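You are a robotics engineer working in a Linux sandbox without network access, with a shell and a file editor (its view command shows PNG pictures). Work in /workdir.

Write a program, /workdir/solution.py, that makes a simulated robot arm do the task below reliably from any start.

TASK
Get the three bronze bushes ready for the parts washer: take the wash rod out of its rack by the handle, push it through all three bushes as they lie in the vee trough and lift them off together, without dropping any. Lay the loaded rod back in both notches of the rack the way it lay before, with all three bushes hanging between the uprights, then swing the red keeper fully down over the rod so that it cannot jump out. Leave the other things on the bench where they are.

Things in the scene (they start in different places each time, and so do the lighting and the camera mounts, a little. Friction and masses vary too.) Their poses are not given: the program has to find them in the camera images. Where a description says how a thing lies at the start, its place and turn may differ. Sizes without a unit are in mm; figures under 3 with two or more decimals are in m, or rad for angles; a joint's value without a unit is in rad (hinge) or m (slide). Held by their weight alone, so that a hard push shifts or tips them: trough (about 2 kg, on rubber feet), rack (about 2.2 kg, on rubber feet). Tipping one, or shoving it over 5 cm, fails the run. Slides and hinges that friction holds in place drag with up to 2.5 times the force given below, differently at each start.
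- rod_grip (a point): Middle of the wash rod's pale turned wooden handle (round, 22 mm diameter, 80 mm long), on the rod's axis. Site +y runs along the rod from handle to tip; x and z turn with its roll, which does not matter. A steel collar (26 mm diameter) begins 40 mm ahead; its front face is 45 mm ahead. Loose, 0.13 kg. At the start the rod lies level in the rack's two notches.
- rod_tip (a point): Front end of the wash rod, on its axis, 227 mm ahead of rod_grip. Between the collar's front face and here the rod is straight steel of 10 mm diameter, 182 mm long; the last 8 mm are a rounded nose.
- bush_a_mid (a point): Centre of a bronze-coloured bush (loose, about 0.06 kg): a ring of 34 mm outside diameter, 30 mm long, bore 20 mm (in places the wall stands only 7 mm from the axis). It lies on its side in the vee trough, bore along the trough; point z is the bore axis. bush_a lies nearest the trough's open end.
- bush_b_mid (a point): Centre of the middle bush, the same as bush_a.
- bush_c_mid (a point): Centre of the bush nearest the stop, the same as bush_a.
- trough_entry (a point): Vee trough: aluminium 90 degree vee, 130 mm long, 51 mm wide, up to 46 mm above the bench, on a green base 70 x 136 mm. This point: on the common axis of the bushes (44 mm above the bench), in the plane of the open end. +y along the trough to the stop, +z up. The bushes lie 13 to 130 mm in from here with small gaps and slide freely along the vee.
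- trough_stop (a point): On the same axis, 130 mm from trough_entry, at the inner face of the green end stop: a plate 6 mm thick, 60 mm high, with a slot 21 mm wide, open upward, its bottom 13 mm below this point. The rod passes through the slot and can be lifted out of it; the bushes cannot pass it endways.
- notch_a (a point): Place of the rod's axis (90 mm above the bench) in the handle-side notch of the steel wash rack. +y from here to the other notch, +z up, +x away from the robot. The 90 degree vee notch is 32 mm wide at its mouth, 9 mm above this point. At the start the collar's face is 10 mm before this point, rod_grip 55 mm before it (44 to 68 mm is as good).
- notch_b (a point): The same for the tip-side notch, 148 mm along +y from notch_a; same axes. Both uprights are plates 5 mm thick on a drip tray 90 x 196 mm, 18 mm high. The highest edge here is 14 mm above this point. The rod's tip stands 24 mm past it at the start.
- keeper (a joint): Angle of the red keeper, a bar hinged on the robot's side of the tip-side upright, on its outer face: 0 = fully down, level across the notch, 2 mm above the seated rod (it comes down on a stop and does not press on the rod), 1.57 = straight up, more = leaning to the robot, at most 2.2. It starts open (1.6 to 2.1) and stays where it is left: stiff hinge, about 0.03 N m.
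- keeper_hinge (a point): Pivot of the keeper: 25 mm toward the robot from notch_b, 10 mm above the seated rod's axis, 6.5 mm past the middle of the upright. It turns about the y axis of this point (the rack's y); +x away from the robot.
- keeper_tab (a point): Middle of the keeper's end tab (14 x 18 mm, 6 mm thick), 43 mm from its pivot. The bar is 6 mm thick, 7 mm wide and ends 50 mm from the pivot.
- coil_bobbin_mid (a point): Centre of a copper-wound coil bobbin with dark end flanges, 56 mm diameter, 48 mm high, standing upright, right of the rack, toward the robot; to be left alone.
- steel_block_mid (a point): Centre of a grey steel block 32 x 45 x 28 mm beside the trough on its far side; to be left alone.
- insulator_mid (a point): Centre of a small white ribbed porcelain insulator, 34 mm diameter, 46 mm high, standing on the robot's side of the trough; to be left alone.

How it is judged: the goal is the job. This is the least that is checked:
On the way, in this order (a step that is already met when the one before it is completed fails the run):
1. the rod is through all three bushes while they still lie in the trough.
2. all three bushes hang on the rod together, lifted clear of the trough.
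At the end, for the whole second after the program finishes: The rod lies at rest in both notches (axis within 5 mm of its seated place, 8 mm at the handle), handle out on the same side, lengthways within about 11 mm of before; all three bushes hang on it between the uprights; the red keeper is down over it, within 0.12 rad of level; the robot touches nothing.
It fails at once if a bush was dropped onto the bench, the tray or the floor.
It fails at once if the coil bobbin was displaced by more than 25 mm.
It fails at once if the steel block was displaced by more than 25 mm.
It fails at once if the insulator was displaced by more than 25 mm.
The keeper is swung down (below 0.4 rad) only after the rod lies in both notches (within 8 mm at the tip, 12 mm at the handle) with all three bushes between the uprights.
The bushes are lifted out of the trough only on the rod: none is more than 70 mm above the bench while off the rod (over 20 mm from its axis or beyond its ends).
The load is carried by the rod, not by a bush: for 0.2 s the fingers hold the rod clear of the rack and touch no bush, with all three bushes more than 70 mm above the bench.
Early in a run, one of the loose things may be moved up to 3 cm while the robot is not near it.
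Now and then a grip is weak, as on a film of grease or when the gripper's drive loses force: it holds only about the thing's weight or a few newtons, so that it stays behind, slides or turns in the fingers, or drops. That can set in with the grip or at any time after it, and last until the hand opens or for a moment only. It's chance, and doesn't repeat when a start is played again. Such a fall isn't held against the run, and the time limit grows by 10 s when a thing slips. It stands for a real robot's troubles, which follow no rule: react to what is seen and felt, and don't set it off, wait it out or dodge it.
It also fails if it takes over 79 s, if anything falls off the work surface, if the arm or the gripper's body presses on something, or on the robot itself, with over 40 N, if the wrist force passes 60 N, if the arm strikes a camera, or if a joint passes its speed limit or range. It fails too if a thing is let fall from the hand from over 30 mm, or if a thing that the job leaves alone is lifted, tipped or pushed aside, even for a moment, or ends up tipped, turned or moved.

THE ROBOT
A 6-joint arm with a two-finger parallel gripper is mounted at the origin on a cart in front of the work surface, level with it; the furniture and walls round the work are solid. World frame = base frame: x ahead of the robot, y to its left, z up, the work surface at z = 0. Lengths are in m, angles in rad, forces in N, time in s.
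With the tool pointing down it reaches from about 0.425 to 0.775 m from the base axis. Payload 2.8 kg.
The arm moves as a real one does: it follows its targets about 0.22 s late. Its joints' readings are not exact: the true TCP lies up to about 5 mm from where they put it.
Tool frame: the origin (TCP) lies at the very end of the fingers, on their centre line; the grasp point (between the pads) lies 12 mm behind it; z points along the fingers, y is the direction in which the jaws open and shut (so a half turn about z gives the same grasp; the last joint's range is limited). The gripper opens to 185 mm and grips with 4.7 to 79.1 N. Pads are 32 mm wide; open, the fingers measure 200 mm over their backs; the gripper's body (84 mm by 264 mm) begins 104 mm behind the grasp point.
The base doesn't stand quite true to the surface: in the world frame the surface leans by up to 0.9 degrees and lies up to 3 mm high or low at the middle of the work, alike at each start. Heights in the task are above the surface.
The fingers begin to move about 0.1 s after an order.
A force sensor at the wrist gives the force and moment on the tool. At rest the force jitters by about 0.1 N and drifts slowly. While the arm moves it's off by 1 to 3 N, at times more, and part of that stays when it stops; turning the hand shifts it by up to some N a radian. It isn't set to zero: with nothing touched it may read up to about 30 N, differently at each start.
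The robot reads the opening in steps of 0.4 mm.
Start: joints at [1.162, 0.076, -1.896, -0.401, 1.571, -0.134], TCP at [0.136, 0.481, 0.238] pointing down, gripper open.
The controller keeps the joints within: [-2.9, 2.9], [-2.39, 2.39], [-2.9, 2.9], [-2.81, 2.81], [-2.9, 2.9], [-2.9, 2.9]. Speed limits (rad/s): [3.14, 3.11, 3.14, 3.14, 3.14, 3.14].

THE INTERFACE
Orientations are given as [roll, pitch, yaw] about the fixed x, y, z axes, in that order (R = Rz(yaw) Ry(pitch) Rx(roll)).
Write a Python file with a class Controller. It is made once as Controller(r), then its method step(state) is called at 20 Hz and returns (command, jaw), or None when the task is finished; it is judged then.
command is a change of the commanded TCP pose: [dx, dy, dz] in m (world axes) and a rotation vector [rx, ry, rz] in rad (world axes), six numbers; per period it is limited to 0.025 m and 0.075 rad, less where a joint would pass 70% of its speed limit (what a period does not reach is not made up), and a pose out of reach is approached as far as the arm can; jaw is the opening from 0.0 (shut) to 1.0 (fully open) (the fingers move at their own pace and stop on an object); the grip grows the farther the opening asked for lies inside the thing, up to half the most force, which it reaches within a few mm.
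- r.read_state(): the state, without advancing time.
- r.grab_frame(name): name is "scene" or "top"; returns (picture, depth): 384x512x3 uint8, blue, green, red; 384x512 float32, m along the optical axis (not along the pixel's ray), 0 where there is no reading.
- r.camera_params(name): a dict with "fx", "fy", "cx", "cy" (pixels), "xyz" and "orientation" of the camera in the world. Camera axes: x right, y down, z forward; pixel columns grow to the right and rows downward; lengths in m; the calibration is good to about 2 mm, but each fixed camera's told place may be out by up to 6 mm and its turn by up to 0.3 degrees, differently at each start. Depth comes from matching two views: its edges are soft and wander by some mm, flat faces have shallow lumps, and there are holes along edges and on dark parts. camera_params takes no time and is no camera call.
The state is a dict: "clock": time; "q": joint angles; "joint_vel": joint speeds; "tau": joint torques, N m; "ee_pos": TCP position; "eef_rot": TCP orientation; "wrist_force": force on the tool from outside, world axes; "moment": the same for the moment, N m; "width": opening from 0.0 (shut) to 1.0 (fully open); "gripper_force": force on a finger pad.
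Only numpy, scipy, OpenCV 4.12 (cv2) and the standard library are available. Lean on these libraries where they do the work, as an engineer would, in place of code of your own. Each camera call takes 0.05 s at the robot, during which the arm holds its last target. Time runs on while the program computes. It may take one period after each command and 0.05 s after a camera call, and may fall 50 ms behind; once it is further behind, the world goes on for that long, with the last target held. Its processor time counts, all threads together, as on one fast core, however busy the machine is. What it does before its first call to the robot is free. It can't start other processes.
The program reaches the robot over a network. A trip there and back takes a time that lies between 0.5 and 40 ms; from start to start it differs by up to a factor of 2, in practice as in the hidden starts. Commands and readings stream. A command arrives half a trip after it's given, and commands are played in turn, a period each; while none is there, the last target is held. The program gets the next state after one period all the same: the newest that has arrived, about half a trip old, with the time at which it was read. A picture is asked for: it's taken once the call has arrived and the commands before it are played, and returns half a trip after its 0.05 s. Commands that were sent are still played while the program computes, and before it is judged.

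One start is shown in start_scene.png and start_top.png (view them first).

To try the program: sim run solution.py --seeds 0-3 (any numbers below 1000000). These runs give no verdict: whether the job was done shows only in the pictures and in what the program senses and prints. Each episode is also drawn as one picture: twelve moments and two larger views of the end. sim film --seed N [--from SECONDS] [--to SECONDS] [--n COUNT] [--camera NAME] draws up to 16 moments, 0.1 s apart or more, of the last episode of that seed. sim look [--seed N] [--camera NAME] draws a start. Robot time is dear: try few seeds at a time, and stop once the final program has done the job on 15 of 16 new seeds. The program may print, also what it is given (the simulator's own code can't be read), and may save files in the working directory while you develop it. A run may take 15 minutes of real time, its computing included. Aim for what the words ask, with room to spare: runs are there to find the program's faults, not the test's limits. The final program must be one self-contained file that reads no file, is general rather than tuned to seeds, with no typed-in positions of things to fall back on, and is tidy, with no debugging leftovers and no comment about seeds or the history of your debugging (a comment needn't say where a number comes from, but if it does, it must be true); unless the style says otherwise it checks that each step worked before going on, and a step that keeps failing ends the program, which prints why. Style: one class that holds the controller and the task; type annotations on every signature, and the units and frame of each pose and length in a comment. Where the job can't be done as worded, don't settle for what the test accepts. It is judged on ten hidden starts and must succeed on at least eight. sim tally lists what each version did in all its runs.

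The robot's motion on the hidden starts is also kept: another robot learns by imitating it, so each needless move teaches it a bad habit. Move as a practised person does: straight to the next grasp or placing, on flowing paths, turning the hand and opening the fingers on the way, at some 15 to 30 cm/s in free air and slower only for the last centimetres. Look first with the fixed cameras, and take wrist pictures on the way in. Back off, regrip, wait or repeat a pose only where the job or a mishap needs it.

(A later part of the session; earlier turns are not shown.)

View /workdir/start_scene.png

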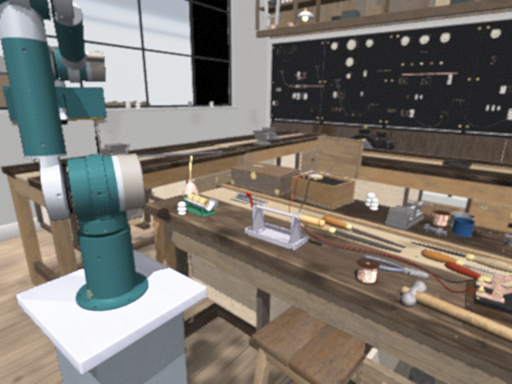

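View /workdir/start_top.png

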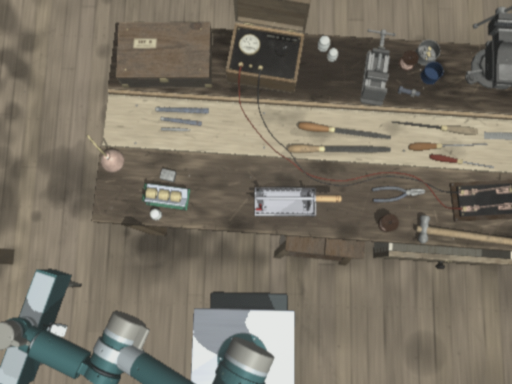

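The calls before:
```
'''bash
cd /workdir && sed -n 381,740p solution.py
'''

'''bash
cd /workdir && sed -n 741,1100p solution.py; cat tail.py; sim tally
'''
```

```text
        patch = np.array(list(product((-0.035, 0.0, 0.035), np.arange(-0.275, -0.1, 0.015), (-0.013,))))
        options = product((0, 0.2, -0.2, 0.4, -0.4, 0.6, -0.6, 0.8, 1.0), (0.0, 0.04, -0.04, 0.08))
        for turn, ahead in sorted(options, key=lambda option: abs(option[0]) + 6 * abs(option[1])):
            place = self._on_bench(tip + along * ahead, Rotation.from_rotvec(UP * turn).apply(along), 0.013)
            points = self._place(place, patch)
            under = self._sample(top, heights, points[None])
            on_tray = (abs(self._local(self.rack, points)[:, :2] - [0, SPAN / 2]) < [0.05, 0.103]).all(1)
            tool = place @ np.linalg.inv(self._square_hold())
            if abs(under).max() < 0.011 and not on_tray.any() and self._clearance(tool[None])[0] > 0.008:
                return place
        raise RuntimeError("there is no room to lay the slipped rod down")

    def _search(self) -> Steps[Pose]:
        """Move the empty hand out of the top camera's way and give the rod's pose (world)."""
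        self._halt(1.0)
        above = self._moved(self.target, UP * max(0.02, self.rack[2, 3] + 0.11 - self.target[2, 3]))
        bearing = np.arctan2(above[1, 3], above[0, 3])
        aside = above.copy()
        aside[:3, 3] = Rotation.from_rotvec(UP * (0.75 if bearing < -0.3 else -0.45)).apply(above[:3, 3])
        yield from self._move([(above, OPEN, 0.2), (aside, OPEN, FAST)])
        yield from self._wait(0.2)
        top = self._look("top")
        rod = self._find_rack(top)
        if rod is not None:
            return rod
        blue, _, red = top["colour"]
        new = red > self.first["top"]["colour"][2] + 15
        handle = self._blob(top, new & (red - blue > 0.3 * red), 0.080, self.target[:3, 0])
        if handle is None:
            raise RuntimeError("the rod is not to be seen")
        return self._inside(handle, [0, HANDLE_MID, 0])

    def _level_rod(self) -> Steps[bool]:
        """See how far the rod has turned in the fingers and turn the hand to make it level."""
        if not self._sight_pitch(self._look("scene")):
            return False
        rod = self.target @ self.hold
        level = self._frame(self._place(rod, [0, -GRASP, 0]) + UP * 0.01, rod[:3, 1] * [1, 1, 0])
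        yield from self._move([(self._tool_for(self._inside(level, [0, GRASP, 0])), GRIP, 0.15)])
        yield from self._wait(0.3)
        if self.loaded:
            top = self._look("top")
            self._sight_tip(top)
            bronze = self._bronze_along(top, top["tool"] @ self.hold, -0.1, -0.002)
            self.free_tip = -float(bronze[-1]) if len(bronze) else self.free_tip
        return True

    # ------------------------------------------------------------------ feeling

    def _mean_force(self, count: int = 4) -> Array:
        """The wrist force (world, N), averaged over the last states."""
        return np.mean([state["wrist_force"] for state in self.history[-count:]], axis=0)

    def _net_moment(self, back: int = 0) -> Array:
        """Wrist moment (tool axes, N m) some periods back, less the hand's weight and inertia."""
        states = self.history[-3 - back:][:3]
        times = np.array([state["clock"] for state in states])
        steps = np.maximum(np.diff(times), 0.01)
        speeds = np.diff([state["ee_pos"] for state in states], axis=0) / steps[:, None]
        felt = -9.81 * UP - (speeds[1] - speeds[0]) / steps.mean()
        axes = self._tool_pose(states[1])[:3, :3]
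        return (states[1]["moment"] - UNBALANCE[self.loaded] * np.cross(axes[:, 2], felt)) @ axes

    def _load_share(self, back: int = 0) -> float:
        """The moment with which the rod hangs in the fingers, as a share of what it should be.

        A tilted hand gets the benefit of the doubt, as its own unbalance is known only roughly.
        """
        droop = (self.empty_moment - self._net_moment(back))[1]
        return float((droop + 0.25 * abs(self.target[2, 0])) / ROD_MOMENT[self.loaded])

    def _rod_in_fingers(self) -> bool:
        return bool(0.017 < self.state["width"] * STROKE < 0.030)

    def _gripping(self) -> bool:
        return self._rod_in_fingers() and self.state["gripper_force"] > 20

    def _slipping(self) -> bool:
        """Whether the rod, which should hang free, has stopped weighing on the fingers."""
        return not self._gripping() or max(self._load_share(0), self._load_share(1)) < 0.55

    # ------------------------------------------------------------------ planning

    def _plan_hold(self, rod: Pose) -> None:
        """Choose a square grasp of the rod at a pose (world) that keeps the fingers off the bench."""
        height = rod[2, 3] - self._bench_z(rod[:3, 3])
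        self.depth = float(np.clip(height - 0.007, 0.006, GRASP_DEPTH))
        self.hold = self._square_hold()

    def _swing(self, grasp: Pose) -> list[Waypoint]:
        """A route round the robot's base, over the rack and down to a tool pose (world)."""
        start, end = self.target[:3, 3], grasp[:3, 3]
        bearing = [np.arctan2(p[1], p[0]) for p in (start, end)]
        radius = [np.hypot(p[0], p[1]) for p in (start, end)]
        cruise = self.rack[2, 3] + 0.095
        route = []
        for share in np.linspace(0, 1, 2 + int(self._distance(grasp) / 0.25))[1:]:
            angle, reach = (a + share * (b - a) for a, b in (bearing, radius))
            done = min(1.0, 1.4 * share)
            pose = self._between(self.target, grasp, done)
            pose[:3, 3] = reach * np.cos(angle), reach * np.sin(angle), start[2] + done * (cruise - start[2])
            route.append((pose, self.opening + done * (OPEN - self.opening), FAST))
        return route + [(self._moved(grasp, UP * 0.03), OPEN, 0.12), (grasp, OPEN, SLOW)]

    def _arch(self, goal: Pose) -> list[Waypoint]:
        """The lowest route up, across and down to a tool pose (world) that clears the rack."""
        start = self.target
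        aside = self.rack[:3, 0] * 0.015             # m, away from the open keeper
        best: tuple[float, list[Waypoint]] = (-1.0, [])
        for height, lead in product(self.rack[2, 3] + np.arange(0.04, 0.14, 0.02), (0.3, 0.15, 0.0)):
            route = [(self._moved(start, UP * 0.02), GRIP, SLOW), (self._moved(start, UP * 0.045), GRIP, 0.18)]
            for share in (lead, 0.75) if self.loaded else (0.15, 1 - lead):
                pose = self._between(start, goal, share)
                pose[2, 3] = max(height, goal[2, 3], start[2, 3] + 0.045)
                route.append((self._moved(pose, aside * (0 < share < 1)), GRIP, CARRY if self.loaded else FAST))
            if goal[2, 3] < height - 0.02 and self.loaded:
                route += [(self._moved(goal, aside + UP * 0.055), GRIP, 0.17), (self._moved(goal, UP * 0.035), GRIP, 0.1)]
            elif goal[2, 3] < height - 0.02:
                route.append((self._moved(goal, UP * 0.02), GRIP, 0.15))
            route.append((goal, GRIP, 0.04 if self.loaded else 0.1))
            poses = self._trajectory(route)[0]
            poses[:, :3, 3] = gaussian_filter1d(poses[:, :3, 3], 2.0, axis=0, mode="nearest")    # the arm's lag
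            away = [np.linalg.norm(poses[:, :2, 3] - end[:2, 3], axis=1) > 0.006 for end in (start, goal)]
            clearance = self._clearance(poses[away[0] & away[1]]).min(initial=1.0)
            if clearance > 0.010:
                return route
            best = max(best, (clearance, route), key=lambda option: option[0])
        if best[0] <= 0:
            raise RuntimeError("there is no clear way over the rack")
        return best[1]

    def _plan_threading(self) -> tuple[Array, Array, float]:
        """Tips along the trough's y (m), and the least tilts and their lean (rad) to clear the rack.

        The nose stays on the bushes' axis. Where the rack stands behind the trough, the handle is
        swung up, or up and aside by at most as much, so that the bushes already on the rod can
        follow it out of the vee; it comes down as soon as it has passed the upright.
        """
        tips = np.linspace(self.first_face - 0.014, THREADED_TIP, 20)
        tilts = np.radians(np.arange(0.0, 38.0, 1.5))
        plans = []
        for lean in np.radians([0, 40, -40, 20, -20]):
            grid = self._threading_poses(*np.meshgrid(tips, tilts, indexing="ij"), lean, np.zeros(3))
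            blocked = self._clearance(grid.reshape(-1, 4, 4)).reshape(grid.shape[:2]) < 0.007
            blocked = np.maximum.accumulate(blocked[::-1])[::-1]     # here or farther in
            if blocked[0].all():
                continue
            level, profile = int(blocked[0].argmin()), []
            for row in np.vstack([blocked[:1], blocked[:-1]]):
                for _ in range(4):
                    level -= bool(level and not row[level - 1])
                profile.append(tilts[level])
            plans.append((np.r_[tips, THREADED_TIP], np.r_[profile, 0.0], lean))
            if not any(profile):
                break
        if not plans:
            raise RuntimeError("the rack leaves no way into the trough")
        return min(plans, key=lambda plan: plan[1].sum())

    def _threading_poses(self, tip: Array, tilt: Array, lean: float, aim: Array) -> Array:
        """Tool poses (world) for tips along the trough's y (m) and tilts of the rod (rad).

        The handle is swung toward lean (rad from straight up, toward +x), about the nose or, once
        that is past the stop, about the slot. aim (trough frame, m) shifts the whole rod.
        """
        along = np.stack([-np.sin(tilt) * np.sin(lean), np.cos(tilt), -np.sin(tilt) * np.cos(lean)], -1)
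        pivot = np.minimum(tip - NOSE, TROUGH_LENGTH + 0.003)
        origin = pivot[..., None] * [0, 1, 0] + (tip - pivot)[..., None] * along + aim
        return self._tool_for(self.trough @ self._frame(origin, along))

    def _clearance(self, tools: Array) -> Array:
        """Least distance (m) from hand and rod to the uprights and keeper, per tool pose (world)."""
        keeper = KEEPER_LENGTH * np.array([np.cos(self.keeper_angle), 0, np.sin(self.keeper_angle)])
        edges = [(0.0, 0.014)] + [(SPAN + 0.0025, z) for z in np.arange(0.014, -0.06, -0.018)]
        points = [(x, y, z) for x in np.linspace(-UPRIGHT_HALF, UPRIGHT_HALF, 6) for y, z in edges]
        points += [HINGE + share * keeper + [x, y, 0]
                   for share, y in ((0, 0), (0.5, 0), (1, 0), (1, 0.014)) for x in (-0.004, 0.004)]
        world = self._place(self.rack, points).astype(np.float32)

        def seen_from(frames: Array) -> Array:
            frames = frames.astype(np.float32)
            return np.moveaxis((world - frames[:, None, :3, 3]) @ frames[:, :3, :3], -1, 0)

        def outside(value: Array, low: float, high: float) -> Array:
            return np.maximum(np.maximum(low - value, value - high), 0) ** 2

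        x, y, z = seen_from(tools)           # boxes: the fingers and the gripper's body
        gaps = [outside(x, -0.016, 0.016) + outside(y, -0.019, 0.019) + outside(z, -0.116, 0.0),
                outside(x, -0.060, 0.030) + outside(y, -0.132, 0.132) + outside(z, -0.24, -0.116)]
        x, y, z = seen_from(tools @ self.hold)    # cylinders: the steel, the handle and the bushes
        parts = [(COLLAR, 0.0, 0.005), (HANDLE_END, COLLAR, 0.013)]
        parts += [(0.16, self.free_tip - 0.003, 0.021)] * self.loaded
        gaps += [outside(y, -rear, -front) + outside(np.hypot(x, z), 0.0, radius) for rear, front, radius in parts]
        return np.sqrt(np.min(gaps, axis=(0, 2)))

    # ------------------------------------------------------------------ motion

    def _trajectory(self, route: list[Waypoint]) -> tuple[Array, Array]:
        """Tool poses (world) and openings (m), one per period, on a spline that rounds a route off."""
        speed = float(np.linalg.norm(self.velocity))
        lead_in = [(self._moved(self.target, self.velocity * 0.15), self.opening, speed)] * (speed > 0.05)
        route = [(self.target, self.opening, route[0][2])] + lead_in + route
        origin = Rotation.from_matrix(self.target[:3, :3])
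        turns = (Rotation.from_matrix([pose[:3, :3] for pose, _, _ in route]) * origin.inv()).as_rotvec()
        control = np.c_[[pose[:3, 3] for pose, _, _ in route], turns * TURN_RADIUS, [p[1:] for p in route]]
        degree = min(2, len(route) - 1)
        knots = np.r_[[0.0] * degree, np.linspace(0, 1, len(route) - degree + 1), [1.0] * degree]
        spline, places = BSpline(knots, control, degree), np.linspace(0, 1, 40 * len(route))
        path = spline(places)
        lengths = np.linalg.norm(np.diff(path[:, :6], axis=0), axis=1) + 1e-9
        heading = np.diff(path[:, :3], axis=0) / lengths[:, None]
        bend = np.linalg.norm(np.diff(heading, axis=0), axis=1) / lengths[1:] + 1e-6
        squares = np.r_[speed ** 2, np.minimum(path[1:-1, 7] ** 2, 2 * ACCELERATION / bend), 0.0]
        gain = 2 * ACCELERATION * np.r_[0.0, np.cumsum(lengths)]
        squares = np.minimum.accumulate(squares - gain) + gain
        squares = np.minimum.accumulate((squares + gain)[::-1])[::-1] - gain
        speeds = np.sqrt(np.maximum(squares, 1e-12))
        times = np.r_[0.0, np.cumsum(2 * lengths / (speeds[1:] + speeds[:-1]))]
        path = spline(np.interp(np.arange(PERIOD, times[-1] + PERIOD, PERIOD), times, places))
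        poses = np.tile(np.eye(4), (len(path), 1, 1))
        poses[:, :3, 3] = path[:, :3]
        poses[:, :3, :3] = (Rotation.from_rotvec(path[:, 3:6] / TURN_RADIUS) * origin).as_matrix()
        return poses, path[:, 6]

    def _move(self, route: list[Waypoint], until: Optional[Callable[[], bool]] = None) -> Steps[bool]:
        """Follow a route; True if `until` cut it short, and the next move takes over the speed."""
        for pose, opening in zip(*self._trajectory(route)):
            self.velocity = (pose[:3, 3] - self.target[:3, 3]) / PERIOD
            self.target, self.opening = pose, float(opening)
            yield
            if until is not None and until():
                return True
        self.velocity = np.zeros(3)
        return False

    def _carry(self, route: list[Waypoint], short: float = 0.0) -> Steps[bool]:
        """Lift the rod and follow a route to within `short` (m) of its end; False if it slips."""
        clear, lifted = self.target[2, 3] + 0.013, False    # world z (m) at which it hangs free
        for _ in self._move(route):
            yield
            lifted = lifted or self._tool_pose(self.history[-3])[2, 3] > clear
            if not self._gripping() or (lifted and self._slipping()):
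                return False
            if self._distance(route[-1][0]) < short:
                break
        return True

    def _lower(self, goal: Pose, speed: float) -> Steps[None]:
        """Go down to a tool pose (world) at a speed (m/s), stopping early on a firm contact."""
        def touching() -> bool:
            return bool(np.linalg.norm(self._mean_force(1) - free) > 6.5)

        free = self._mean_force()
        yield from self._move([(goal, self.opening, speed)], touching)
        yield from self._wait(0.25, touching)
        if touching():
            self._halt()

    def _halt(self, share: float = 0.0) -> None:
        """Stop, with the target a share of the way from the tool to where it was."""
        self.target = self._between(self._tool_pose(self.state), self.target, share)
        self.velocity = np.zeros(3)

    def _wait(self, seconds: float, until: Optional[Callable[[], bool]] = None) -> Steps[None]:
        for _ in range(round(seconds / PERIOD)):
            if until is not None and until():
                return
            yield

    def _set_opening(self, opening: float, speed: float = 0.12) -> Steps[None]:
        """Move the fingers to an opening (m) at a speed (m/s)."""
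        count = int(np.ceil(abs(opening - self.opening) / (speed * PERIOD)))
        for value in np.linspace(self.opening, opening, count + 1)[1:]:
            self.opening = float(value)
            yield

    def _distance(self, pose: Pose) -> float:
        """From the target to a tool pose (world), m."""
        return float(np.linalg.norm(pose[:3, 3] - self.target[:3, 3]))

    # ------------------------------------------------------------------ finding things

    def _survey(self) -> Pose:
        """Find the bench, the rack and the trough; give the rod's pose (world)."""
        self.first = {name: self._look(name) for name in ("top", "scene")}
        top, scene = self.first.values()
        self.bench, second = self._fit_bench(top), self._fit_bench(scene)
        rod = self._find_rack(top)
        if rod is None:
            raise RuntimeError("the rod is not to be seen in its rack")
        # The bench is a narrow strip along y, so its lean along x is trusted only by half.
        slope = np.array([0.5 * self.bench[0], 0.5 * (self.bench[1] + second[1])])
        self.bench = np.r_[slope, self.bench[2] + (self.bench[:2] - slope) @ self.rack[:2, 3]]
        if not self._find_trough(top):
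            raise RuntimeError("the bushes are not to be seen in the trough")
        wall = self._place(self.trough, [[-0.025, 0.01, -0.003], [-0.025, 0.12, -0.003]])
        seen = self._band(scene, scene["colour"][0], *wall, UP, 0.0065, 0.014, 0.0)[0]
        self.scene_lift = float((wall[0] - seen)[2])
        return rod

    def _fit_bench(self, view: View) -> Array:
        """The plane z = c @ (x, y, 1) (world, m) of the bench in front of the robot."""
        points = self._cloud(view)[::2, ::2]
        points = points[self._near_bench(points)]
        design, kept = np.c_[points[:, :2], np.ones(len(points))], np.ones(len(points), bool)
        for _ in range(4):
            plane = np.linalg.lstsq(design[kept], points[kept, 2], rcond=None)[0]
            residual = points[:, 2] - design @ plane
            kept = abs(residual) < 2.2 * residual[kept].std()
        return plane

    @staticmethod
    def _near_bench(points: Array) -> Array:
        """Which points (world) lie near z = 0 in the middle of the arm's reach."""
        x, y, z = np.moveaxis(points, -1, 0)
        return (x > 0.45) & (x < 0.63) & (abs(y) < 0.42) & (abs(z) < 0.022)

    def _find_rack(self, top: View) -> Optional[Pose]:
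        """Locate the rack by the handle, the tray and the keeper; give the racked rod's pose (world)."""
        handle = self._blob(top, abs(self._heights(top) - SEAT_HEIGHT - 0.01) < 0.022, 0.080, None)
        if handle is None:
            return None
        red = self._keeper_points(top, handle)
        if not len(red):
            return None
        along = handle[:3, 1] * np.sign(self._local(handle, red.mean(0))[1])
        middle = SEATED_TIP - HANDLE_MID     # the handle's middle along the rack's y, m
        rack = self._on_bench(handle[:3, 3] - along * middle, along, SEAT_HEIGHT)
        if np.linalg.norm((self._local(rack, red.mean(0)) - HINGE)[:2]) > 0.05:
            return None
        self._fit_rack(top, rack)
        wood = top["colour"][2] - top["colour"][0]
        aside = self._offset(top, wood, self.rack, [0, middle, 0], 0, 0.030, 0.0103, 0.005)
        self.rack = self._inside(self.rack, [aside / 2, 0, 0])
        slid = self._offset(top, wood, self.rack, [0, middle, 0], 1, 0.005, 0.040, 0.028)
        return self._inside(self._seated_rod(), [0, slid, 0])

    def _fit_rack(self, top: View, rack: Pose) -> None:
        """Refine a rough pose (world) of the rack on the edges of its tray, and read the keeper."""
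        blue, red = top["colour"][0], self._keeper_points(top, rack)
        rim = 0.018 - SEAT_HEIGHT            # the tray's edge along the rack's z, m
        if len(red):
            rack = self._inside(rack, [0, self._local(rack, red.mean(0))[1] - HINGE[1] - 0.005, 0])
        for reach in (0.014, 0.004):
            ends = self._place(rack, [[0, -0.015, rim], [0, SPAN + 0.015, rim]])
            a, b, _ = self._band(top, blue, *ends, rack[:3, 0], 0.046, reach, reach)
            rack = self._on_bench((a + b) / 2 - self._unit(b - a) * SPAN / 2, b - a, SEAT_HEIGHT)
        ahead = self._offset(top, blue, rack, [0, SPAN / 2, rim], 1, 0.040, 0.099, 0.009)
        self.rack = self._inside(rack, [0, ahead, 0])
        if len(red):
            tab = self._local(self.rack, red)[:, 0].min() + 0.002 - HINGE[0]
            self.keeper_angle = float(np.arccos(np.clip(tab / KEEPER_LENGTH, np.cos(2.2), np.cos(1.6))))

    def _find_trough(self, top: View) -> bool:
        """Locate the trough by the edges of the bushes and of the vee; False if they are hidden."""
        _, green, red = top["colour"]
        heights = self._heights(top)
        by_base = cv2.dilate(((green > 1.2 * red) & (heights < 0.07)).astype(np.uint8), np.ones((41, 41), np.uint8))
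        where = (by_base > 0) & (abs(heights - BORE_HEIGHT - 0.01) < 0.022)
        bushes = self._blob(top, where, 0.100, self.rack[:3, 1])
```

```text
        if bushes is None:
            return False
        pose = self._on_bench(bushes[:3, 3] - bushes[:3, 1] * 0.077, bushes[:3, 1], BORE_HEIGHT)
        for reach in (0.008, 0.003):
            ends = self._place(pose, [[0, 0.010, 0], [0, 0.125, 0]])
            a, b = np.mean([self._band(top, channel, *ends, pose[:3, 0], half, reach, reach)[:2]
                            for channel, half in ((self._bronze(top), 0.0157), (red, 0.0277))], axis=0)
            pose = self._on_bench(a - self._unit(b - a) * 0.010, b - a, BORE_HEIGHT)
        half = TROUGH_LENGTH / 2
        ahead = [self._offset(top, red, pose, [x, half, 0], 1, 0.002, half, 0.018) for x in (-0.022, 0.022)]
        pose = self._inside(pose, [0, np.mean(ahead), 0])
        bronze = self._bronze_along(top, pose, 0.0, TROUGH_LENGTH)
        if len(bronze) < 70:
            return False
        self.trough, self.first_face = pose, float(bronze[0])
        return True

    def _blob(self, top: View, where: Array, length: float, toward: Optional[Array]) -> Optional[Pose]:
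        """The largest yellowish thing of about a length (m) among the pixels `where`.

        Gives the pose (world) of its middle, with y along it and, if given, toward a direction.
        """
        blue, green, red = top["colour"]
        cloud, heights = self._cloud(top), self._heights(top)
        mask = (where & (np.hypot(cloud[..., 0], cloud[..., 1]) < 0.8)
                & (red - blue > 0.15 * red) & (green - blue > 0.11 * red) & (red > 110))
        closed = cv2.morphologyEx(mask.astype(np.uint8), cv2.MORPH_CLOSE, np.ones((3, 7), np.uint8))
        _, labels, stats, _ = cv2.connectedComponentsWithStats(closed)
        for label in 1 + np.argsort(-stats[1:, cv2.CC_STAT_AREA])[:3]:
            if stats[label, cv2.CC_STAT_AREA] < 60:
                break
            rows, columns = np.nonzero(labels == label)
            height = max(0.0135, np.nanpercentile(heights[rows, columns], 75) - 0.010)
            points = self._at_height(top, np.c_[columns, rows], height)
            along = np.linalg.svd(points - points.mean(0), full_matrices=False)[2][0]
            if abs(np.ptp(points @ along) - length) < 0.3 * length:
                sign = 1.0 if toward is None else np.sign(along @ toward)
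                return self._on_bench(points.mean(0), sign * along, height)
        return None

    def _keeper_points(self, top: View, near: Optional[Pose] = None) -> Array:
        """Points (world) of the open keeper near the rack or a pose, taken at its end's height."""
        blue, green, red = top["colour"]
        rows, columns = np.nonzero((red > 1.9 * np.maximum(green, blue)) & (red > 100)
                                   & ~(self._heights(top) < 0.04))
        points = self._at_height(top, np.c_[columns, rows], SEAT_HEIGHT + HINGE[2] + 0.047)
        return points[np.linalg.norm(points - (self.rack if near is None else near)[:3, 3], axis=1) < 0.26]

    def _keeper_stands(self, scene: View) -> bool:
        """Whether the scene camera sees red well above the keeper's hinge."""
        grid = np.stack(np.broadcast_arrays(np.arange(-0.05, 0.06, 0.004)[:, None], 0.004,
                                            np.arange(0.02, 0.055, 0.004)), -1)
        points = self._place(self.rack, HINGE + grid)
        blue, green, red = (self._sample(scene, channel, points) for channel in scene["colour"])
        return bool(np.sum((red > 1.95 * np.maximum(green, blue)) & (red > 60)) >= 4)

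    def _bronze_along(self, top: View, frame: Pose, start: float, end: float) -> Array:
        """The places along a frame's y axis (m, one per mm from start to end) that look bronze."""
        y = np.arange(start, end, 0.001)
        points = self._place(frame, np.stack(np.broadcast_arrays([[-0.005], [0.0], [0.005]], y, 0.012), -1))
        blue, green, red = (self._sample(top, channel, points).mean(0) for channel in top["colour"])
        return y[(red + green) / 2 - blue > 0.11 * red]

    def _align_hand(self, top: View, depth_share: float) -> None:
        """Set the shift from where the camera sees the top face of the gripper's body.

        The height comes from the noisy depth picture, so only depth_share of it is taken.
        """
        lid = expected = self._inside(top["tool"], -UP * LID_HEIGHT)
        outward = np.sign(lid[:3, 1] @ lid[:3, 3])   # the end of it that the arm cannot hide
        grid = np.stack(np.broadcast_arrays(np.linspace(-0.010, 0.010, 9)[:, None],
                                            outward * np.linspace(0.075, 0.112, 15), 0.0), -1)
        pixels = np.rint(self._project(top, self._place(lid, grid))).astype(int).reshape(-1, 2)
        seen = self._local(lid, self._cloud(top)[pixels[:, 1], pixels[:, 0]])
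        lid = self._inside(lid, UP * np.nan_to_num(np.nanmedian(seen[:, 2])))
        white = top["colour"][2]
        along = self._offset(top, white, lid, [0, outward * 0.09, 0], 0, 0.02, LID_HALF[0], 0.016)
        across = self._offset(top, white, lid, [along, 0, 0], 1, 0.018, LID_HALF[1], 0.018)
        error = self._place(lid, [along, across, 0]) - expected[:3, 3]
        if np.linalg.norm(error) < 0.022:
            self.shift = self.shift - error * [1, 1, depth_share]

    def _sight_rod(self, top: View, scene: View) -> bool:
        """Measure the pose of the bare rod in the hand; False if it is not near where it should be."""
        rod = top["tool"] @ self.hold
        ends = np.array([[0, -0.135, 0], [0, -0.018, 0]])    # of the part in view, rod frame, m
        a, b, sharp = self._band(top, self._steel(top, "top"), *self._place(rod, ends),
                                 rod[:3, 0], 0.005, 0.010, 0.006)
        ends[:, 0] = self._local(rod, np.array([a, b]))[:, 0]
        tilted = scene["tool"] @ self.hold
        a, b, side_sharp = self._band(scene, self._steel(scene, "scene"), *self._place(tilted, ends),
                                      tilted[:3, 2], 0.006, 0.014, 0.008)
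        if min(sharp, side_sharp) < 4:
            return False
        # The steel's shaded underside and the pale bench make this less sure than the grasp
        # itself, so a small difference counts by half.
        rise = self._local(tilted, np.array([a, b]))[:, 2] + 0.0005
        ends[:, 2] = rise * (1.0 if self.knocked or abs(rise[1]) > 0.004 else 0.5)
        along = self._unit(ends[1] - ends[0])
        self.hold = self.hold @ self._frame(ends[1] + 0.018 * along, along)
        if self.knocked:
            self._sight_tip(top)
        return True

    def _sight_tip(self, top: View) -> None:
        """Correct the hold if the rod is seen to have slid lengthways in the fingers."""
        y = np.arange(-0.03, 0.05, 0.001)
        points = self._place(top["tool"] @ self.hold, np.stack(np.broadcast_arrays([[-0.002], [0.002]], y, 0.0), -1))
        change = self._sample(top, self._change(top, "top"), points).mean(0)
        there = change > max(30, 0.35 * change[:10].mean())
        if there[0] and not there.all() and abs(y[there.argmin()]) > 0.005:
            self.hold = self._inside(self.hold, [0, y[there.argmin()], 0])

    def _sight_pitch(self, scene: View) -> bool:
        """Find the angle at which the rod stands in the fingers; False if it is not to be seen."""
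        pivot = self._inside(self._square_hold(), [0, -GRASP, 0])    # tool frame
        angles = np.radians(np.arange(-50.0, 35.0, 0.5))
        along = np.stack([0 * angles, np.cos(angles), np.sin(angles)], -1)[:, None]
        across = np.cross([1, 0, 0], along)
        reach = np.arange(0.08, 0.18, 0.005)[:, None]
        half = 0.017 if self.loaded else 0.005
        change = self._change(scene, "scene")

        def strip(offset: float) -> Array:
            points = self._place(scene["tool"] @ pivot, along * reach + across * offset)
            return np.minimum(self._sample(scene, change, points), 50).mean(1)

        middle = -0.003 * self.loaded        # the bushes hang below the rod's axis, m
        score = (np.mean([strip(middle + share * half) for share in (-0.6, 0, 0.6)], axis=0)
                 - (strip(middle - half - 0.007) + strip(middle + half + 0.007)) / 2)
        if score.max() < 12:
            return False
        weights = np.maximum(score - 0.85 * score.max(), 0) * (abs(angles - angles[score.argmax()]) < 0.1)
        direction = weights @ along[:, 0]
        self.hold = pivot @ self._frame(GRASP * self._unit(direction), direction)
        return True

    # ------------------------------------------------------------------ pictures

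    def _look(self, name: str) -> View:
        """Take a picture, with its colours scaled to those of the bare bench in the first one."""
        picture, depth = self.robot.grab_frame(name)
        before, self.state = self.state, self.robot.read_state()
        camera = self.robot.camera_params(name)
        share = 1 - PERIOD / max(self.state["clock"] - before["clock"], PERIOD)
        lift = UP * self.scene_lift * (name == "scene")
        view = {"depth": depth, "centre": np.array([camera["cx"], camera["cy"]]),
                "focal": np.array([camera["fx"], camera["fy"]]),
                "camera": self._pose(camera["xyz"] + lift, camera["orientation"]),
                "tool": self._between(self._tool_pose(before), self._tool_pose(self.state), share)}
        if name not in self.gains:
            bench = np.median(picture[self._near_bench(self._cloud(view))], axis=0)
            self.gains[name] = (np.array([76, 88, 100]) / bench).astype(np.float32)
        view["colour"] = cv2.split(picture * self.gains[name])
        return view

    @staticmethod
    def _bronze(view: View) -> Array:
        """A channel in which the bushes are bright and bare metal is dark."""
        blue, green, red = view["colour"]
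        return (red + green) / 2 - blue

    def _steel(self, view: View, name: str) -> Array:
        """A channel that shows steel which was not in the first picture, but not shadows."""
        blue, _, red = self.first[name]["colour"]
        tint = blue / (red + 1)
        return (view["colour"][0] - tint * view["colour"][2]) / np.maximum(1.05 - tint, 0.2)

    def _change(self, view: View, name: str) -> Array:
        """How far each pixel differs from the first picture, shadows counting for little."""
        now, then = cv2.merge(view["colour"]), cv2.merge(self.first[name]["colour"]) + 1
        light = np.minimum((now * then).sum(-1) / (then * then).sum(-1), 1.0)
        return 2 * np.abs(now - light[..., None] * then).sum(-1)

    @staticmethod
    def _cloud(view: View) -> Array:
        """The point (world) of each pixel; NaN where there is no depth."""
        if "cloud" not in view:
            depth = np.where(view["depth"] > 0, view["depth"], np.nan)
            rows, columns = np.indices(depth.shape, dtype=np.float32)
            (cx, cy), (fx, fy) = view["centre"].tolist(), view["focal"].tolist()
            points = cv2.merge([(columns - cx) / fx * depth, (rows - cy) / fy * depth, depth])
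            view["cloud"] = cv2.transform(points, view["camera"][:3])
        return view["cloud"]

    def _heights(self, view: View) -> Array:
        """Each pixel's height above the bench, m."""
        cloud = self._cloud(view)
        return cloud[..., 2] - self._bench_z(cloud)

    def _project(self, view: View, points: Array) -> Array:
        """Pixels (column, row) of points (world)."""
        seen = self._local(view["camera"], points)
        return view["centre"] + view["focal"] * seen[..., :2] / seen[..., 2:]

    def _at_height(self, view: View, pixels: Array, height: float) -> Array:
        """Points (world) at a height (m) above the bench that pixels (column, row) show."""
        eye = view["camera"][:3, 3]
        rays = np.c_[(pixels - view["centre"]) / view["focal"], np.ones(len(pixels))] @ view["camera"][:3, :3].T
        scale = (self._bench_z(eye) + height - eye[2]) / (rays[:, 2] - rays[:, :2] @ self.bench[:2])
        return eye + rays * scale[:, None]

    def _sample(self, view: View, channel: Array, points: Array) -> Array:
        """A picture channel's values at a two-dimensional grid of points (world)."""
        return cv2.remap(channel, self._project(view, points).astype(np.float32), None, cv2.INTER_CUBIC)

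    def _band(self, view: View, channel: Array, a: Array, b: Array, across: Array,
              half: float, reach: float, swing: float) -> tuple[Array, Array, float]:
        """Centre the line from a to b (world) on a bright band, to a fraction of a pixel.

        The band is 2 * half wide. The line may move by reach along the unit vector across, and
        each end by swing more (all m). Gives the new ends and the edges' contrast per mm.
        """
        pitch = 0.0005       # m between samples across the band
        t = np.linspace(-0.5, 0.5, int(np.linalg.norm(b - a) / 0.003) + 2)
        edge, search, skew = (round(length / pitch) for length in (half, reach, swing))
        size = edge + search + 8
        u = np.arange(-size - skew, size + skew + 1) * pitch
        strip = self._sample(view, channel, (a + b) / 2 + t[:, None, None] * (b - a) + u[:, None] * across)
        gradient = gaussian_filter1d(strip, 1.5, axis=1, order=1) * 2
        swings = np.arange(-skew, skew + 0.1, 0.5)
        columns = np.rint(2 * swings[:, None] * t).astype(int)[..., None] + skew + np.arange(2 * size + 1)
        profiles = gradient[np.arange(len(t))[:, None], columns].mean(1)
        centres = size + np.arange(-search, search + 1)
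        scores = profiles[:, centres - edge] - profiles[:, centres + edge]
        row, column = np.unravel_index(scores.argmax(), scores.shape)
        offsets, contrasts = np.zeros(2), np.zeros(2)
        for i, side in enumerate((-1, 1)):
            near = centres[column] + side * edge + np.arange(-7, 8)
            slope = -side * profiles[row, near]
            weights = np.maximum(slope - 0.75 * slope.max(), 0) + 1e-9
            offsets[i], contrasts[i] = near @ weights / weights.sum() - side * edge - size, slope.max()
        offset = offsets[contrasts >= contrasts.max() - 0.65 * abs(contrasts.max())].mean()
        return (a + (offset - swings[row]) * pitch * across, b + (offset + swings[row]) * pitch * across,
                float(contrasts.mean()))

    def _offset(self, view: View, channel: Array, frame: Pose, centre: Any, axis: int,
                extent: float, half: float, reach: float) -> float:
        """How far (m) along a frame's x (axis 0) or y (1) a bright band lies from a centre in it.

        The band is 2 * half wide and is read for extent to either side of the centre (all m).
        """
        side = np.eye(3)[1 - axis] * extent
        a, b = self._place(frame, [centre - side, centre + side])
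        return float((self._band(view, channel, a, b, frame[:3, axis], half, reach, 0.0)[0] - a) @ frame[:3, axis])

    # ------------------------------------------------------------------ geometry

    def _tool_pose(self, state: dict[str, Any]) -> Pose:
        """The tool's pose (world) in a state."""
        return self._pose(state["ee_pos"] - self.shift, state["eef_rot"])

    def _held_rod(self) -> Pose:
        """The held rod's present pose (world)."""
        return self._tool_pose(self.state) @ self.hold

    def _tool_for(self, rod: Array) -> Array:
        """Tool poses (world) that put the held rod at the given poses (world)."""
        return rod @ np.linalg.inv(self.hold)

    def _square_hold(self) -> Pose:
        """Pose of the rod in the tool frame after a square grasp."""
        return self._frame(np.array([GRASP, 0.0, -self.depth]), np.array([1.0, 0.0, 0.0]), -UP)

    def _seated_rod(self) -> Pose:
        """Pose (world) of the rod in both notches."""
        return self._inside(self.rack, [0, SEATED_TIP, 0])

    def _bench_z(self, points: Array) -> Array:
        """World z (m) of the bench under points (world)."""
        return points[..., 0] * self.bench[0] + points[..., 1] * self.bench[1] + self.bench[2]

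    def _on_bench(self, point: Array, along: Array, height: float) -> Pose:
        """Frame (world) at a height (m) above the bench under a point, y parallel to the bench."""
        return self._frame(np.r_[point[:2], self._bench_z(point) + height],
                           np.r_[along[:2], along[:2] @ self.bench[:2]])

    def _frame(self, origin: Array, along: Array, up: Array = UP) -> Array:
        """Poses at the origins (m) with y along the given directions and z as near up as can be."""
        y = self._unit(along)
        x = self._unit(np.cross(y, up))
        pose = np.zeros(y.shape[:-1] + (4, 4))
        pose[..., :3, :] = np.stack([x, y, np.cross(x, y), origin], -1)
        pose[..., 3, 3] = 1.0
        return pose

    @staticmethod
    def _pose(position: Array, angles: Array) -> Pose:
        """Pose from a position (m) and roll, pitch, yaw (rad)."""
        return np.block([[Rotation.from_euler("xyz", angles).as_matrix(), np.c_[position]], [np.eye(4)[3]]])

    @staticmethod
    def _between(a: Pose, b: Pose, share: float) -> Pose:
        """The pose a share of the way from a to b."""
        pose = a + share * (b - a)
        turn = Rotation.from_matrix(b[:3, :3] @ a[:3, :3].T).as_rotvec()
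        pose[:3, :3] = Rotation.from_rotvec(share * turn).as_matrix() @ a[:3, :3]
        return pose

    @staticmethod
    def _moved(pose: Pose, offset: Array) -> Pose:
        """A pose moved by an offset (m) given in its parent frame."""
        moved = pose.copy()
        moved[:3, 3] += offset
        return moved

    def _inside(self, pose: Pose, offset: Any) -> Pose:
        """A pose moved by an offset (m) given in its own axes."""
        return self._moved(pose, pose[:3, :3] @ offset)

    @staticmethod
    def _place(frame: Pose, points: Any) -> Array:
        """Points (m) from a frame into its parent frame."""
        return np.asarray(points) @ frame[:3, :3].T + frame[:3, 3]

    @staticmethod
    def _local(frame: Pose, points: Array) -> Array:
        """Points (m) from a frame's parent frame into it."""
        return (points - frame[:3, 3]) @ frame[:3, :3]

    @staticmethod
    def _unit(vectors: Array) -> Array:
        return vectors / np.linalg.norm(vectors, axis=-1, keepdims=True)

import pickle as _pk, time as _tm, os as _os
np.set_printoptions(precision=1,suppress=True,linewidth=200)
_Base=Controller
class Controller(_Base):
    def __init__(s,r):
        s.L=[];s.V=[];s.ph='';s.slow=[];s.N=[];super().__init__(r)
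    def _look(s,name):
        v=super()._look(name);v['t']=s.state['clock'];v['name']=name;v['ph']=s.ph;v['shift']=s.shift.copy();v['hold']=s.hold.copy();s.V.append(v);return v
    def _plan_threading(s):
        p=super()._plan_threading();s.N.append('gap %.0f tilt %.0f/%.0f'%((s.trough[1,3]-s.rack[1,3]-SPAN)*1e3,np.degrees(p[1][0]),np.degrees(p[2])));return p
    def _sight_rod(s,*a):
        h=s.hold.copy();o=super()._sight_rod(*a);s.N.append('rod %s%s'%((np.linalg.inv(h)@s.hold)[:3,3]*1e3,'' if o else ' FAIL'));return o
    def _sight_pitch(s,*a):
        o=super()._sight_pitch(*a);s.N.append('pitch %.1f %s'%(np.degrees(np.arcsin(-s.hold[2,1])),o));return o
    def _find_rack(s,*a):
        h=s.rack.copy();o=super()._find_rack(*a);d=np.linalg.norm((h-s.rack)[:2,3])
        if o is None or .003<d<.2:s.N.append('RACK MOVED %.1f %s t=%.1f'%(d*1e3,o is None,s.state['clock']))
        return o
    def _find_trough(s,*a):
        h=s.trough.copy();f=s.first_face;o=super()._find_trough(*a);d=np.linalg.norm((h-s.trough)[:2,3])
        if not o or .003<d<.2 or (f and abs(f-s.first_face)>.004):s.N.append('TROUGH MOVED %.1f %s face %.3f t=%.1f'%(d*1e3,o,s.first_face-f,s.state['clock']))
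        return o
    def _recover(s):
        print('RECOVER t=%.2f loaded %s w %.1f g %.1f share %.2f'%(s.state['clock'],s.loaded,s.state['width']*185,s.state['gripper_force'],s._load_share()));yield from super()._recover()
    def hook(s,st,o):return o
    def step(s,st):
        g=s.task;names=[]
        while g is not None and getattr(g,'gi_frame',None):names.append(g.gi_code.co_name);g=g.gi_yieldfrom
        s.ph='/'.join(n.strip('_') for n in names[1:])
        t=_tm.process_time()
        try:o=super().step(st)
        except Exception:
            import traceback;print(traceback.format_exc());o=None
        t=_tm.process_time()-t
        s.L.append(dict(st,ph=s.ph,sent=s.sent.copy(),op=s.opening,shift=s.shift.copy(),hold=s.hold.copy(),m0=0,loaded=s.loaded,share=s._load_share() if len(s.history)>4 else 0,net=s._net_moment()-s.empty_moment if len(s.history)>4 else np.zeros(3)))
        if t>.09 and len(s.L)>1:s.slow.append((s.ph,round(t,2)))
        if o is None:
            def pk(n):
                F=np.array([l['wrist_force'] for l in s.L if n in l['ph']]);return np.linalg.norm(F-F[0],axis=1).max().round(1) if len(F) else None
            print('shift',s.shift*1e3,*s.N,s.slow,'F',*[(n[:6],pk(n).item()) for n in('grip','thread','carry_to_rack','keeper') if pk(n) is not None])
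            for v in s.V:v.pop('cloud',None)
            f='/workdir/r/%03d_%d.pkl'%(len(_os.listdir('/workdir/r')),_os.getpid()%100);print(f)
            _pk.dump(dict(L=s.L,V=s.V,**{k:getattr(s,k) for k in('rack','trough','bench','hold','shift','first_face','keeper_angle','scene_lift')}),open(f,'wb'))
            return None
        return s.hook(st,o)
versions 1-6: 21 runs
version 7, dev.py: 7 runs, on seeds 7-12,39; peak wrist force 22 N, highest fall 1 mm, largest shift of a thing to be left alone 0 mm
version 8, f_13.py: 1 runs, on seeds 13; peak wrist force 60 N, highest fall 0 mm, largest shift of a thing to be left alone 0 mm
version 9, f_15.py: 1 runs, on seeds 15; peak wrist force 6 N, highest fall 1 mm, largest shift of a thing to be left alone 0 mm
version 10, f_13.py: 1 runs, on seeds 13; peak wrist force 28 N, highest fall 0 mm, largest shift of a thing to be left alone 0 mm
version 11, f_16.py: 1 runs, on seeds 16; peak wrist force 8 N, highest fall 0 mm, largest shift of a thing to be left alone 0 mm
version 12, f_17.py: 1 runs, on seeds 17; peak wrist force 4 N, highest fall 64 mm, largest shift of a thing to be left alone 0 mm
version 13, f_18.py: 1 runs, on seeds 18; peak wrist force 7 N, highest fall 0 mm, largest shift of a thing to be left alone 0 mm
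version 14, f_19.py: 1 runs, on seeds 19; peak wrist force 12 N, highest fall 141 mm, largest shift of a thing to be left alone 0 mm
version 15, f_20.py: 1 runs, on seeds 20; peak wrist force 6 N, highest fall 24 mm, largest shift of a thing to be left alone 0 mm
version 16, g1.py: 1 runs, on seeds 24; peak wrist force 18 N, highest fall 0 mm, largest shift of a thing to be left alone 0 mm
version 17, g2.py: 1 runs, on seeds 25; peak wrist force 11 N, highest fall 1 mm, largest shift of a thing to be left alone 0 mm
version 18, f_22.py: 1 runs, on seeds 22; peak wrist force 12 N, highest fall 1 mm, largest shift of a thing to be left alone 0 mm
The program as it stands hasn't run.
```

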